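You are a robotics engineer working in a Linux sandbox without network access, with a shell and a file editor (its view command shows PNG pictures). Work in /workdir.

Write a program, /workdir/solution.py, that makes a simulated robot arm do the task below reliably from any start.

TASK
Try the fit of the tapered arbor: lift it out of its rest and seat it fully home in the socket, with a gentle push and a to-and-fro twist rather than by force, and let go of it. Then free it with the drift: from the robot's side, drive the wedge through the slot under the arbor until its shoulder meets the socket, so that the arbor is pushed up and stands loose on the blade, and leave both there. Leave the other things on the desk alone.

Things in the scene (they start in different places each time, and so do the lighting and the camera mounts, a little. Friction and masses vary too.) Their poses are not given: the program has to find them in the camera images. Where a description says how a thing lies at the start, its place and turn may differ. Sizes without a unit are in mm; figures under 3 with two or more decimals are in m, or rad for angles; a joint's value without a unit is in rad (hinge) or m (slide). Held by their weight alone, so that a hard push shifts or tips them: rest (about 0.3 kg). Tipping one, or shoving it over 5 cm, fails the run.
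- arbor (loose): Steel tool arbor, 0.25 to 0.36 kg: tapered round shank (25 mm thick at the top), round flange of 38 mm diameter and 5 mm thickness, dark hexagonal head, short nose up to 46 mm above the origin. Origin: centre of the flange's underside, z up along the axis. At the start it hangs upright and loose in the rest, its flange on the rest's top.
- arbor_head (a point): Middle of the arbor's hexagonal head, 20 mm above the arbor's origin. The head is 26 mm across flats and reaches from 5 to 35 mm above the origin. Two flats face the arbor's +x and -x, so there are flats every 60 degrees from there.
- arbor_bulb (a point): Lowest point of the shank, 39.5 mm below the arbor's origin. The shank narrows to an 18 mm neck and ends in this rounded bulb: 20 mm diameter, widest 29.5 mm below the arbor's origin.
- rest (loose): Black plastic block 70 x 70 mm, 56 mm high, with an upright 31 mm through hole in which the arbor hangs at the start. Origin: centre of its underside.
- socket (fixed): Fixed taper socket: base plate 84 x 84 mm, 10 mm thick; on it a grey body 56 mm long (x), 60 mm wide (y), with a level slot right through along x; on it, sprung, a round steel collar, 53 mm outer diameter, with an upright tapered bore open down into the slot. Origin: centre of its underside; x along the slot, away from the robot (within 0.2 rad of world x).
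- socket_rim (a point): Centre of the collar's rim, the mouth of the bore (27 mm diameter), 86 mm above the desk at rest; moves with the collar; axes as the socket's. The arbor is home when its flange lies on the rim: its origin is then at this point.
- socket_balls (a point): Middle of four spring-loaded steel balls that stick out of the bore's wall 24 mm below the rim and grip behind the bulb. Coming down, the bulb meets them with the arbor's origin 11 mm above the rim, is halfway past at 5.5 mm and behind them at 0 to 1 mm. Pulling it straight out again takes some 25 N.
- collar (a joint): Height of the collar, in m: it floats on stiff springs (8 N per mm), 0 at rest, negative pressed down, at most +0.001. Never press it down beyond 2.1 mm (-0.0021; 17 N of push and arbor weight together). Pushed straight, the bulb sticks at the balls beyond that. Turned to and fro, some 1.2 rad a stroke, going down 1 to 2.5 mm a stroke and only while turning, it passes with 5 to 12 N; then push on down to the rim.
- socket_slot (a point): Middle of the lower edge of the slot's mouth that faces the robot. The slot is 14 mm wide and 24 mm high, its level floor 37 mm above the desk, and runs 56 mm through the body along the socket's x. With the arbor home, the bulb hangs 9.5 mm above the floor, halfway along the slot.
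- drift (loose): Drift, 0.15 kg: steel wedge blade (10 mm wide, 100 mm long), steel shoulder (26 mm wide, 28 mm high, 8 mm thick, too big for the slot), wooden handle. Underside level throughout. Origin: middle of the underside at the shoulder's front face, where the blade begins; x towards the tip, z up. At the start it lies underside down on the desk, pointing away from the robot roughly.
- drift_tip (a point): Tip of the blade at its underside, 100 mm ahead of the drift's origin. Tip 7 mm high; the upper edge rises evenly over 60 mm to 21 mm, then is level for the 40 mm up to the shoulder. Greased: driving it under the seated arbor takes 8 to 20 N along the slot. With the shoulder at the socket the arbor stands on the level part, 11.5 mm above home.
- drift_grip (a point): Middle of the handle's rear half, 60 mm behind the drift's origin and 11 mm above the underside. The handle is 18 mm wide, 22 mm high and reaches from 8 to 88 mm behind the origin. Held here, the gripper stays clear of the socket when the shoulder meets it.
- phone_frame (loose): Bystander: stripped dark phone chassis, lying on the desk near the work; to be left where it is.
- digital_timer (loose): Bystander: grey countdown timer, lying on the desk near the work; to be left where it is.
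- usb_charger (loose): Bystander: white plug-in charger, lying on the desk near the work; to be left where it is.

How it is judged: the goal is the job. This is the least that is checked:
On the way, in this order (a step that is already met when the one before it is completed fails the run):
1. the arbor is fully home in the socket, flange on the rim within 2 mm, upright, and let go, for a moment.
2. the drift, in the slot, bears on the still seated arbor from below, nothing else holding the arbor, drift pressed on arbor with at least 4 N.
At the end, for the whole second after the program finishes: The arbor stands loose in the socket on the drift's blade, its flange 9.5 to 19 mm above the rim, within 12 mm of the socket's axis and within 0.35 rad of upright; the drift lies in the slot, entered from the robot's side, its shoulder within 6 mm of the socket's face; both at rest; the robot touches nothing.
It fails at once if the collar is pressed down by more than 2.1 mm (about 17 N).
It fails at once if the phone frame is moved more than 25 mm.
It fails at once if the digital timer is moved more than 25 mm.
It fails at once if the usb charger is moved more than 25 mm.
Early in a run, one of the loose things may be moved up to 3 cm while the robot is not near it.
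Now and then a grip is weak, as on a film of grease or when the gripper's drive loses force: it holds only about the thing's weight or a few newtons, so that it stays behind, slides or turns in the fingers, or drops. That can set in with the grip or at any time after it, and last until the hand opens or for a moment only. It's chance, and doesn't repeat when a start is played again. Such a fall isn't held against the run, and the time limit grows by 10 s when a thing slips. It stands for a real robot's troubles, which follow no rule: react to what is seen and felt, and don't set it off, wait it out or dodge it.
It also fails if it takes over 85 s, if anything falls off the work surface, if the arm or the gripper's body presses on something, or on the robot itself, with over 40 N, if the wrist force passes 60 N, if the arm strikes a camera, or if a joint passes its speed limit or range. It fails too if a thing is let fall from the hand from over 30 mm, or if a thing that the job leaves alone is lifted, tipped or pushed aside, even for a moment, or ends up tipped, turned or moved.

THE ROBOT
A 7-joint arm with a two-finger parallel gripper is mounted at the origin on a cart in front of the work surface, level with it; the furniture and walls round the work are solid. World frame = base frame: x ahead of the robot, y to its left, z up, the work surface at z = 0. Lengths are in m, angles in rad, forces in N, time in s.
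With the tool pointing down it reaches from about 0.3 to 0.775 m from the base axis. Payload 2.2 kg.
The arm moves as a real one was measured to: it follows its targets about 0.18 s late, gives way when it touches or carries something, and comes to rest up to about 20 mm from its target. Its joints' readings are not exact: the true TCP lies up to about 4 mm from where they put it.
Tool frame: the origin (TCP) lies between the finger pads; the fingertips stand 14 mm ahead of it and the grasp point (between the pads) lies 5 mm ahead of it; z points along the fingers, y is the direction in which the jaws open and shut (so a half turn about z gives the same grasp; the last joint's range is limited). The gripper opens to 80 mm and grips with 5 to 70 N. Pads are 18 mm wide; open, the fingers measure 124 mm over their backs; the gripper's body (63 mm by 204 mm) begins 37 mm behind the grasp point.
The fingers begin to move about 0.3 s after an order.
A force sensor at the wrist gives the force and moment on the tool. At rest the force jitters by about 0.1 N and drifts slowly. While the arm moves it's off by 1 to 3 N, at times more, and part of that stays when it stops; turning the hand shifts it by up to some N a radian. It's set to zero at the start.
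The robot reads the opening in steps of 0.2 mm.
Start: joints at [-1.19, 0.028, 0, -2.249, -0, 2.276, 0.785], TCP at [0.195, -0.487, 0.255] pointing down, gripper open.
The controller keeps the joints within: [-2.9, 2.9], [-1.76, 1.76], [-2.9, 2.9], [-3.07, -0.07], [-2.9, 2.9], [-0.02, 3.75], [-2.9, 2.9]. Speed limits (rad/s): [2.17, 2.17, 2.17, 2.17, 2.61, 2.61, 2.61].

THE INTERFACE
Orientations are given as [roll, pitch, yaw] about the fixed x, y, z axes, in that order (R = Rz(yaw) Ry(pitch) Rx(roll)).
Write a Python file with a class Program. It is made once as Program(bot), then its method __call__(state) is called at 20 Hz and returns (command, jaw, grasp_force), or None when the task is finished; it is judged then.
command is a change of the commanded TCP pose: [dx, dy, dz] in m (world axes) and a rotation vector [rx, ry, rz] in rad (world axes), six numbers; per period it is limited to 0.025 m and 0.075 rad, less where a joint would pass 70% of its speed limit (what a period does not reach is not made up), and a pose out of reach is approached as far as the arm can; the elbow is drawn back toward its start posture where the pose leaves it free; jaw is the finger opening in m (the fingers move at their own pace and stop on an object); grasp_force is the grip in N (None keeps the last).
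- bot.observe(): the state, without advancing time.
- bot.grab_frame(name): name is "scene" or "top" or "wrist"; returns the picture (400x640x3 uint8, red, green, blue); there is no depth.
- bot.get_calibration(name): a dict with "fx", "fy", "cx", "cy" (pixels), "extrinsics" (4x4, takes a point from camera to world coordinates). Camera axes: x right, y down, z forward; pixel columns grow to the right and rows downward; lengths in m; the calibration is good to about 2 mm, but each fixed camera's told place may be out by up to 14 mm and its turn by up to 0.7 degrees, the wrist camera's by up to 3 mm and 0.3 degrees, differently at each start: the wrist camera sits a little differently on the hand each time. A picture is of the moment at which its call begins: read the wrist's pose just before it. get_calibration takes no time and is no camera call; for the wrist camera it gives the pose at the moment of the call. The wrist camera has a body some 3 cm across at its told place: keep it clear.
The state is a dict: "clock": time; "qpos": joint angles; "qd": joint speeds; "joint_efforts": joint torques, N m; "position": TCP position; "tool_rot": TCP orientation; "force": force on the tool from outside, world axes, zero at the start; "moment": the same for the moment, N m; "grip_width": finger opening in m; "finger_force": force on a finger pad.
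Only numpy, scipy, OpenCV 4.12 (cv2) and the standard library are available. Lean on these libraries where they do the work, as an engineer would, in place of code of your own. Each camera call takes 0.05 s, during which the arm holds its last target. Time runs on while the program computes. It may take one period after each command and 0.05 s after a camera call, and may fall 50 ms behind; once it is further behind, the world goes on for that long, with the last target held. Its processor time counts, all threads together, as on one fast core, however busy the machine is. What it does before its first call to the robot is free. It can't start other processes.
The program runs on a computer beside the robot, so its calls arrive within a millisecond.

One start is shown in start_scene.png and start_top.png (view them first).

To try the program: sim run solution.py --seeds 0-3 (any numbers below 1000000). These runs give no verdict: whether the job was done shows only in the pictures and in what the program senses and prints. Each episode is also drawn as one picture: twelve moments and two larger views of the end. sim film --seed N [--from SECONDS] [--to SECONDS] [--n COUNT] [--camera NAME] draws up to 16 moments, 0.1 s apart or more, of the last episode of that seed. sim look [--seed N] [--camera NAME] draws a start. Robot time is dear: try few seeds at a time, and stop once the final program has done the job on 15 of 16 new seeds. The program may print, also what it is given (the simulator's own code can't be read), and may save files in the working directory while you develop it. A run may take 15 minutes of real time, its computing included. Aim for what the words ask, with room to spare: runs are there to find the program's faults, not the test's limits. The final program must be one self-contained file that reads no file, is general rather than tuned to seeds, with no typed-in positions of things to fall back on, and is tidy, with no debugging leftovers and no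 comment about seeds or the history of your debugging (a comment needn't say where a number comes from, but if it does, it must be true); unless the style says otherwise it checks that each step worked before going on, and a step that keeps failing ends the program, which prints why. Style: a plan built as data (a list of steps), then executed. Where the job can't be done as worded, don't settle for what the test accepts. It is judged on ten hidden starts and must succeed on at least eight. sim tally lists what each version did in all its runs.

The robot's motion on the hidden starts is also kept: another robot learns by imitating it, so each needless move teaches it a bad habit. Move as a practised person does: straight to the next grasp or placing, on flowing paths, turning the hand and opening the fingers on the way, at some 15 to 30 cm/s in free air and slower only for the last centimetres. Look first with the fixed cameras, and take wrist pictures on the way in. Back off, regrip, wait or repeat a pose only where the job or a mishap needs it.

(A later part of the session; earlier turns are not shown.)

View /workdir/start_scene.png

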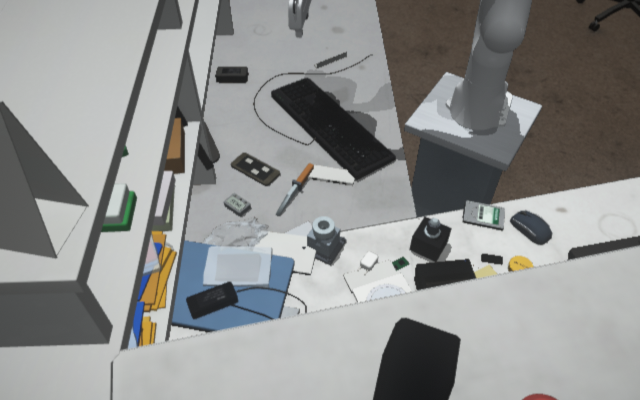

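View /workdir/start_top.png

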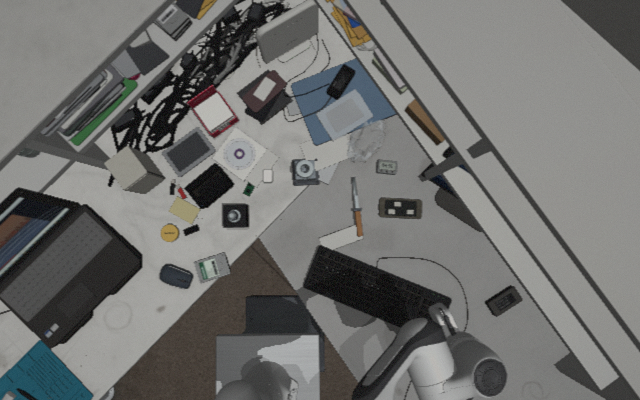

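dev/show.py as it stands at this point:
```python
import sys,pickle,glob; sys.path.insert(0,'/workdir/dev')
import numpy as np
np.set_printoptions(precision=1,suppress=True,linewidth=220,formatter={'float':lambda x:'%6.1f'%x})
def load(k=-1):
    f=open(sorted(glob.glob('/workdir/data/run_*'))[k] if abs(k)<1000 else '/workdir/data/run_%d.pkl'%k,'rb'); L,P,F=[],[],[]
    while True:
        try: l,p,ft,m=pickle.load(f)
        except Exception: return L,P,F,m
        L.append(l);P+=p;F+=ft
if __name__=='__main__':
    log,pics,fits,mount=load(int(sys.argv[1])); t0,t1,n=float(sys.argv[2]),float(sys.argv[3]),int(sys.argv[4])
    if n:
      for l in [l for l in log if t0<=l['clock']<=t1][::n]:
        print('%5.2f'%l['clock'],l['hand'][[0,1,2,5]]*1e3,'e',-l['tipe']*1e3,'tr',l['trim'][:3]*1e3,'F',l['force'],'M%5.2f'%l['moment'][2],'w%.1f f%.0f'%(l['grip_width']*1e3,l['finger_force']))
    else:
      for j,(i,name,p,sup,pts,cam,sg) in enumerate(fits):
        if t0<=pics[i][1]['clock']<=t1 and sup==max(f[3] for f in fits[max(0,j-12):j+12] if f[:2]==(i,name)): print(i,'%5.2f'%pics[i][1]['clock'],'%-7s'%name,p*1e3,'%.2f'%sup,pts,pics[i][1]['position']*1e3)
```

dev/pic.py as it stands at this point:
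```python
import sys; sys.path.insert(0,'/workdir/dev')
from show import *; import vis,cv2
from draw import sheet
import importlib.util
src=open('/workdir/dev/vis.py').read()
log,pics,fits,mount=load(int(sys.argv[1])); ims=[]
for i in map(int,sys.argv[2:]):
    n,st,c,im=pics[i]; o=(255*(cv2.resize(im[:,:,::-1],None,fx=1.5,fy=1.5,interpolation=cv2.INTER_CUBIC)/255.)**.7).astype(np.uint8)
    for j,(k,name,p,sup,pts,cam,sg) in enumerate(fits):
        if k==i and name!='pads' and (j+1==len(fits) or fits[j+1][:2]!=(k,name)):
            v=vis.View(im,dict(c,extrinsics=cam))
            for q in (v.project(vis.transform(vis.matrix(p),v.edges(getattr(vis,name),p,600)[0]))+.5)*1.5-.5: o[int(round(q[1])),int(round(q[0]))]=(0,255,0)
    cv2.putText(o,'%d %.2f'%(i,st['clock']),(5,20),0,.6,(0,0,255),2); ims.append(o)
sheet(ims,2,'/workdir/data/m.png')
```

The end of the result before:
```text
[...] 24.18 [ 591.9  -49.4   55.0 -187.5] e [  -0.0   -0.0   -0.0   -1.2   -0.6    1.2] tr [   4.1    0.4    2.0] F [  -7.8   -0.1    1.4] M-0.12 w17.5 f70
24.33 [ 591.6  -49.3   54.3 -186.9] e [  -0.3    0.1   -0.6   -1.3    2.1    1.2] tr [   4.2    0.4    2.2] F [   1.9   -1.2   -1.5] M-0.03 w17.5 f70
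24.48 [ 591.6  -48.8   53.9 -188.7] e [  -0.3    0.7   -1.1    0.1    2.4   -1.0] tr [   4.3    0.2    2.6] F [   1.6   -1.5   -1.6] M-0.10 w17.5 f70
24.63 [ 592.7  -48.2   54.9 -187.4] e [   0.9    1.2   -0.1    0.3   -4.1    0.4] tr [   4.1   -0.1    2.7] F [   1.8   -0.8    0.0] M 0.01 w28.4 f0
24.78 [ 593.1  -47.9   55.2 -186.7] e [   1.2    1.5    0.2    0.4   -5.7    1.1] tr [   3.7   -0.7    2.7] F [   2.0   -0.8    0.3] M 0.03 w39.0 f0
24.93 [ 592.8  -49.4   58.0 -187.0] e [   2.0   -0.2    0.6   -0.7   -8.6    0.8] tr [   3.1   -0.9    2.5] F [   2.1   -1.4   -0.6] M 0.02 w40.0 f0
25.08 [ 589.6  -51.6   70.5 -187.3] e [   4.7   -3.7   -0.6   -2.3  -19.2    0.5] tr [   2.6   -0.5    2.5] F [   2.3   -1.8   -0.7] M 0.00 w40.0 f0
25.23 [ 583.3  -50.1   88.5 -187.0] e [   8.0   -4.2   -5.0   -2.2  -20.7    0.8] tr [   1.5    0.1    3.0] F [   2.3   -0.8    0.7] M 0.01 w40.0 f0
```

```bash
cd /workdir; python3 - <<'E'
import sys; sys.path.insert(0,'dev')
from show import *
log=load(-1)[0]
for l in log:
    if 20<l['clock']<22: print('%.2f'%l['clock'],'aim',l['aim'][:3]*1e3,'cmd-exp',(l['cmd']-l['exp'])*1e3,'hand-exp',(l['hand']-l['exp'])*1e3,'tip %.1f'%(-l['tipe'][1]*1e3),l['qd']*1e3)
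E
python3 dev/show.py -1 17 26 0
```

```text
20.03 aim [ 485.1  -30.0   72.5] cmd-exp [  11.1    3.2   -9.4    2.8  -12.7  -25.9] hand-exp [  -5.4   -1.0    1.6    4.0    0.6   -8.2] tip -1.9 [ 130.2  154.2  -60.2  109.8  -47.9   28.6  163.3]
20.08 aim [ 485.5  -30.0   69.1] cmd-exp [  11.2    2.1  -10.6    2.0  -13.1  -24.4] hand-exp [  -5.1   -2.0    1.9    4.9    1.2  -10.2] tip -3.1 [  81.3  163.0  -45.7  101.2  -71.7   47.2  135.9]
20.13 aim [ 486.0  -30.0   65.6] cmd-exp [  11.5    2.0  -11.5    1.4  -13.6  -22.9] hand-exp [  -4.7   -2.5    2.6    4.6    1.8  -11.0] tip -3.8 [  61.1  175.4  -50.7   95.7 -140.6   64.7  163.7]
20.18 aim [ 486.5  -30.0   62.1] cmd-exp [  11.8    1.9  -13.2    1.2  -14.2  -21.5] hand-exp [  -3.9   -2.4    2.3    3.6    2.1  -11.1] tip -3.7 [  59.3  198.1  -56.8   97.6 -187.2   81.5  190.3]
20.23 aim [ 486.5  -30.0   61.7] cmd-exp [  12.1    1.9  -14.8    1.1  -14.8  -20.3] hand-exp [  -2.8   -1.7    1.0    2.2    2.0  -10.6] tip -3.1 [  19.9  216.9  -18.0   95.5 -237.9  113.7  231.8]
20.33 aim [ 486.9  -29.7   60.9] cmd-exp [  11.1    1.7  -11.6    2.1  -14.9  -18.4] hand-exp [  -1.6    0.1    2.0   -1.0    1.2   -8.0] tip -1.2 [   0.3  247.5   -0.8   84.1 -273.9  150.7  254.5]
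20.38 aim [ 486.9  -29.7   60.9] cmd-exp [  10.9    1.6  -10.8    2.8  -15.2  -17.6] hand-exp [  -1.4    0.8    2.3   -2.8    1.5   -6.9] tip -0.4 [  -1.5  225.8   -2.9   74.4 -205.3  139.9  194.2]
20.43 aim [ 486.9  -29.7   60.9] cmd-exp [  10.7    1.5   -9.6    3.9  -15.4  -17.0] hand-exp [  -1.3    1.4    2.7   -4.8    1.7   -5.3] tip 0.3 [  -4.9  214.7    0.9   61.4 -255.2  147.2  210.1]
20.48 aim [ 486.9  -29.7   60.9] cmd-exp [  10.7    1.2   -9.2    5.2  -15.3  -16.8] hand-exp [  -1.0    2.0    2.0   -6.7    1.5   -2.7] tip 1.1 [ -32.3  206.8    0.7   45.2 -329.3  151.1  256.7]
20.53 aim [ 486.9  -29.7   60.9] cmd-exp [  10.6    0.9   -8.7    6.5  -15.1  -16.9] hand-exp [  -0.6    2.3    0.2   -8.2    1.0   -0.6] tip 1.6 [ -72.0  200.8   15.0   38.5 -354.1  145.1  266.3]
20.63 aim [ 486.9  -29.7   60.9] cmd-exp [  10.0    0.7   -4.3    9.4  -14.8  -17.5] hand-exp [  -0.6    1.8    0.3   -9.3    1.1    1.6] tip 1.3 [-115.7  173.0   29.9   35.1 -294.1  109.8  204.5]
20.68 aim [ 488.6  -30.0   60.9] cmd-exp [  10.1    0.7   -2.8   10.7  -14.9  -17.6] hand-exp [  -0.7    1.0    0.0   -9.5    1.7    1.4] tip 0.5 [ -97.4  138.1   20.4   34.7 -209.3   76.8  133.0]
20.73 aim [ 490.3  -30.3   60.9] cmd-exp [  10.4    0.8   -1.6   12.0  -15.3  -17.9] hand-exp [  -0.8    0.2   -0.3   -9.6    2.2    1.3] tip -0.3 [ -90.1  104.4   16.6   23.9 -219.1   55.8  139.0]
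20.78 aim [ 492.1  -30.7   60.9] cmd-exp [  10.9    0.9   -1.0   12.9  -15.6  -18.1] hand-exp [  -0.5   -0.4   -0.9   -8.9    2.4    1.3] tip -0.9 [ -94.4   77.1   18.2   16.7 -249.5   40.9  166.3]
20.83 aim [ 493.8  -31.0   60.9] cmd-exp [  11.7    0.9   -0.4   13.5  -16.0  -18.2] hand-exp [  -0.1   -0.8   -1.7   -7.6    2.2    1.1] tip -1.2 [ -73.9   54.7   -0.0   13.7 -242.1   24.6  170.5]
20.88 aim [ 495.5  -31.4   60.9] cmd-exp [  12.4    0.9    0.2   13.9  -16.2  -18.3] hand-exp [   0.2   -1.1   -1.8   -6.0    1.9    0.6] tip -1.4 [ -57.7   34.4    0.8    9.4 -216.1   10.9  166.4]
20.98 aim [ 497.2  -31.7   60.8] cmd-exp [  12.5    0.7    1.8   13.5  -16.3  -18.0] hand-exp [   0.9   -0.5   -1.8   -2.0    0.8   -0.7] tip -0.7 [ -16.2    8.8   -0.3   13.9 -136.0    2.4  125.3]
21.03 aim [ 498.9  -32.1   60.8] cmd-exp [  13.3    0.4    1.8   13.1  -16.1  -17.8] hand-exp [   1.0    0.2   -1.7   -0.3    0.0   -1.3] tip -0.1 [   2.2    0.4    0.6   12.3  -85.5   -2.8   88.7]
21.08 aim [ 500.7  -32.4   60.8] cmd-exp [  13.9   -0.1    1.6   12.6  -15.6  -17.6] hand-exp [   0.8    0.9   -1.4    1.2   -1.0   -1.5] tip 0.8 [  -1.2   -0.4   -4.0   16.2  -93.4    0.3   87.7]
21.13 aim [ 502.4  -32.7   60.8] cmd-exp [  14.7   -0.6    1.4   11.9  -14.9  -17.3] hand-exp [   0.9    1.4   -1.1    2.6   -2.2   -1.8] tip 1.3 [   2.7   -0.3  -18.9   20.4 -107.3    1.2   93.0]
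21.18 aim [ 504.2  -33.1   60.6] cmd-exp [  15.6   -1.0    1.1   11.2  -14.0  -16.9] hand-exp [   1.4    1.4   -0.7    3.4   -3.8   -2.0] tip 1.4 [   0.1   -0.9  -42.5   23.7 -124.4   -0.2   91.5]
21.23 aim [ 506.1  -33.5   60.0] cmd-exp [  15.9   -1.1    0.7   10.6  -12.7  -16.6] hand-exp [   1.1    1.1   -0.2    3.7   -5.8   -2.2] tip 1.0 [  12.6    2.5  -75.1   32.9 -135.8   -0.4   90.7]
21.33 aim [ 508.2  -33.9   59.2] cmd-exp [  14.7   -0.2   -0.5   10.5   -9.0  -15.9] hand-exp [   0.3   -0.5    0.9    2.3  -10.6   -2.8] tip -0.7 [  48.5   15.9 -109.8   47.2 -107.1   -0.1   78.9]
21.38 aim [ 510.4  -34.3   58.5] cmd-exp [  15.0    0.1   -1.3   10.6   -7.1  -15.5] hand-exp [  -0.3   -1.1    1.2    1.4  -12.6   -3.2] tip -1.6 [  48.1   23.8  -94.1   44.9  -77.5    0.1   51.9]
21.43 aim [ 512.9  -34.8   57.7] cmd-exp [  15.5    0.5   -2.2   10.8   -5.3  -15.2] hand-exp [  -1.0   -1.6    1.3    0.3  -14.1   -3.0] tip -2.0 [  75.5   37.4 -111.0   54.5  -92.3  -14.4   53.7]
21.48 aim [ 515.5  -35.3   56.8] cmd-exp [  16.5    0.5   -2.9   11.1   -3.9  -15.1] hand-exp [  -1.0   -1.6    1.0   -0.7  -14.1   -1.8] tip -2.0 [ 108.3   48.7 -128.9   79.1  -95.0  -60.3   84.8]
21.53 aim [ 518.2  -35.9   56.0] cmd-exp [  18.0    0.3   -3.6   11.3   -2.9  -14.9] hand-exp [  -0.3   -1.5    0.5   -0.8  -13.0   -1.5] tip -1.8 [ 121.6   63.6 -139.1  101.6  -96.4  -83.6  101.7]
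21.58 aim [ 520.9  -36.4   55.6] cmd-exp [  18.6    0.2   -3.9   11.3   -2.2  -14.8] hand-exp [  -0.5   -0.9   -0.0   -0.6  -11.5   -1.4] tip -1.2 [ 118.1   74.9 -137.3  118.6 -106.2  -90.7  109.3]
21.68 aim [ 523.6  -36.9   55.7] cmd-exp [  17.3    0.3   -5.5   11.0   -0.8  -14.6] hand-exp [  -0.3    0.3   -0.9    0.4   -8.2   -1.1] tip 0.3 [  84.6   86.3 -107.5  133.8 -101.7  -78.7   95.5]
21.73 aim [ 526.3  -37.4   55.7] cmd-exp [  17.8   -0.0   -5.4   10.8   -0.2  -14.4] hand-exp [  -0.5    0.7   -1.1    0.7   -7.2   -1.2] tip 0.7 [  59.5   82.8  -82.3  118.2  -77.0  -56.6   66.4]
21.78 aim [ 529.0  -38.0   55.7] cmd-exp [  18.5   -0.3   -4.9   10.7    0.5  -14.2] hand-exp [  -0.9    1.0   -1.2    0.8   -6.3   -0.9] tip 1.0 [  49.4   83.8  -80.3  116.5  -96.0  -60.9   75.3]
21.83 aim [ 531.7  -38.5   55.7] cmd-exp [  19.8   -0.6   -4.5   10.5    0.9  -14.1] hand-exp [  -0.6    1.0   -1.6    1.0   -5.5   -0.7] tip 1.0 [  36.3   92.8  -81.9  128.5 -121.4  -60.6   91.2]
21.88 aim [ 534.4  -39.0   55.7] cmd-exp [  21.4   -1.0   -4.1   10.3    1.1  -14.0] hand-exp [   0.6    0.8   -2.2    1.1   -4.7   -0.5] tip 0.8 [  38.5   99.1  -92.1  137.9 -130.8  -70.9   92.0]
21.93 aim [ 537.0  -39.6   55.7] cmd-exp [  21.6   -1.1   -3.2   10.2    1.4  -13.9] hand-exp [   0.3    0.6   -2.3    1.1   -3.7   -0.4] tip 0.6 [  46.5   97.0 -103.6  153.6 -133.2  -85.2   91.9]
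29 17.83 DRIFT   [  39.1   -0.2  -34.3    0.7  399.6   -0.3] 0.69 330 [ 526.9 -299.8   23.4]
30 18.13 DRIFT   [  39.1   -0.2  -34.3    1.3  399.4   -0.2] 0.69 326 [ 525.2 -295.8   42.5]
31 18.43 DRIFT   [  39.2   -0.2  -34.4    2.0  397.6   -0.1] 0.71 326 [ 515.6 -265.7   60.1]
32 18.73 DRIFT   [  39.1   -0.2  -34.2    2.6  400.2   -1.0] 0.74 328 [ 501.9 -215.6   71.4]
32 18.73 SOCKET  [ 670.8  -68.9    4.2    0.0    0.0 -193.4] 0.57 175 [ 501.9 -215.6   71.4]
33 19.03 DRIFT   [  39.0   -0.3  -34.7    3.2  400.0    0.0] 0.71 324 [ 484.6 -164.6   81.8]
33 19.03 SOCKET  [ 670.2  -67.7    4.2    0.0    0.0 -193.6] 0.65 159 [ 484.6 -164.6   81.8]
34 19.33 DRIFT   [  39.0   -0.3  -34.9    3.7  400.1    0.5] 0.69 327 [ 469.7 -115.9   93.8]
34 19.33 SOCKET  [ 669.2  -66.9    4.0    0.0    0.0 -193.4] 0.66 151 [ 469.7 -115.9   93.8]
35 19.63 DRIFT   [  39.0   -0.3  -34.9    4.3  400.7    0.3] 0.71 326 [ 465.0  -74.3  104.2]
35 19.63 SOCKET  [ 668.4  -66.4    3.3    0.0    0.0 -194.4] 0.63 164 [ 465.0  -74.3  104.2]
36 19.93 DRIFT   [  38.9   -0.3  -34.9    4.6  402.6   -0.5] 0.69 326 [ 469.2  -39.9  104.9]
36 19.93 SOCKET  [ 667.4  -66.2    2.8    0.0    0.0 -195.2] 0.54 120 [ 469.2  -39.9  104.9]
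37 20.23 DRIFT   [  38.9   -0.4  -35.0    5.0  401.4   -0.4] 0.70 327 [ 477.3  -31.2   94.1]
37 20.23 SOCKET  [ 667.9  -65.8    1.9    0.0    0.0 -194.7] 0.59 137 [ 477.3  -31.2   94.1]
38 20.53 DRIFT   [  39.0   -0.4  -35.0    5.4  401.6   -0.2] 0.72 328 [ 482.6  -27.3   76.4]
39 20.88 DRIFT   [  39.0   -0.3  -34.8    5.9  401.0   -0.3] 0.73 327 [ 485.2  -30.4   64.1]
40 21.23 DRIFT   [  39.0   -0.3  -34.8    6.2  403.2   -0.1] 0.69 327 [ 490.3  -29.0   65.3]
41 21.58 DRIFT   [  38.9   -0.3  -34.9    6.5  404.9   -0.5] 0.66 329 [ 498.9  -33.0   65.1]
42 21.93 DRIFT   [  38.9   -0.3  -34.8    6.6  402.7   -1.2] 0.64 329 [ 512.4  -34.0   59.8]
43 22.28 DRIFT   [  38.7   -0.4  -35.2    6.7  406.6   -0.7] 0.66 318 [ 528.2  -37.8   58.1]
44 22.63 DRIFT   [  39.0   -0.4  -34.8    7.1  398.1   -2.9] 0.66 313 [ 536.5  -38.9   58.0]
45 22.98 DRIFT   [  39.3   -0.4  -34.3    7.3  389.7   -3.9] 0.70 286 [ 550.0  -41.7   58.2]
46 23.33 DRIFT   [  38.6   -0.3  -35.1    7.4  413.2   -1.6] 0.62 217 [ 579.1  -47.9   59.4]
47 23.68 DRIFT   [  38.3   -0.4  -35.5    7.5  415.5   -3.3] 0.62 206 [ 582.5  -48.3   58.5]
48 24.03 DRIFT   [  38.4   -0.5  -35.6    7.7  415.0   -3.2] 0.60 201 [ 584.9  -48.8   59.3]
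49 25.33 DRIFT   [ 637.9  -58.9   31.1    0.6   -0.1 -214.0] 0.65 262 [ 576.4  -46.8  103.9]
```

```bash
cd /workdir; python3 - <<'E'
s=open('dev/pic.py').read()
s=s.replace("(j+1==len(fits) or fits[j+1][:2]!=(k,name))","sup==max(f[3] for f in fits if f[:2]==(k,name))")
open('dev/pic.py','w').write(s)
E
python3 dev/pic.py -1 49 48 37 40
```

View /workdir/data/m.png

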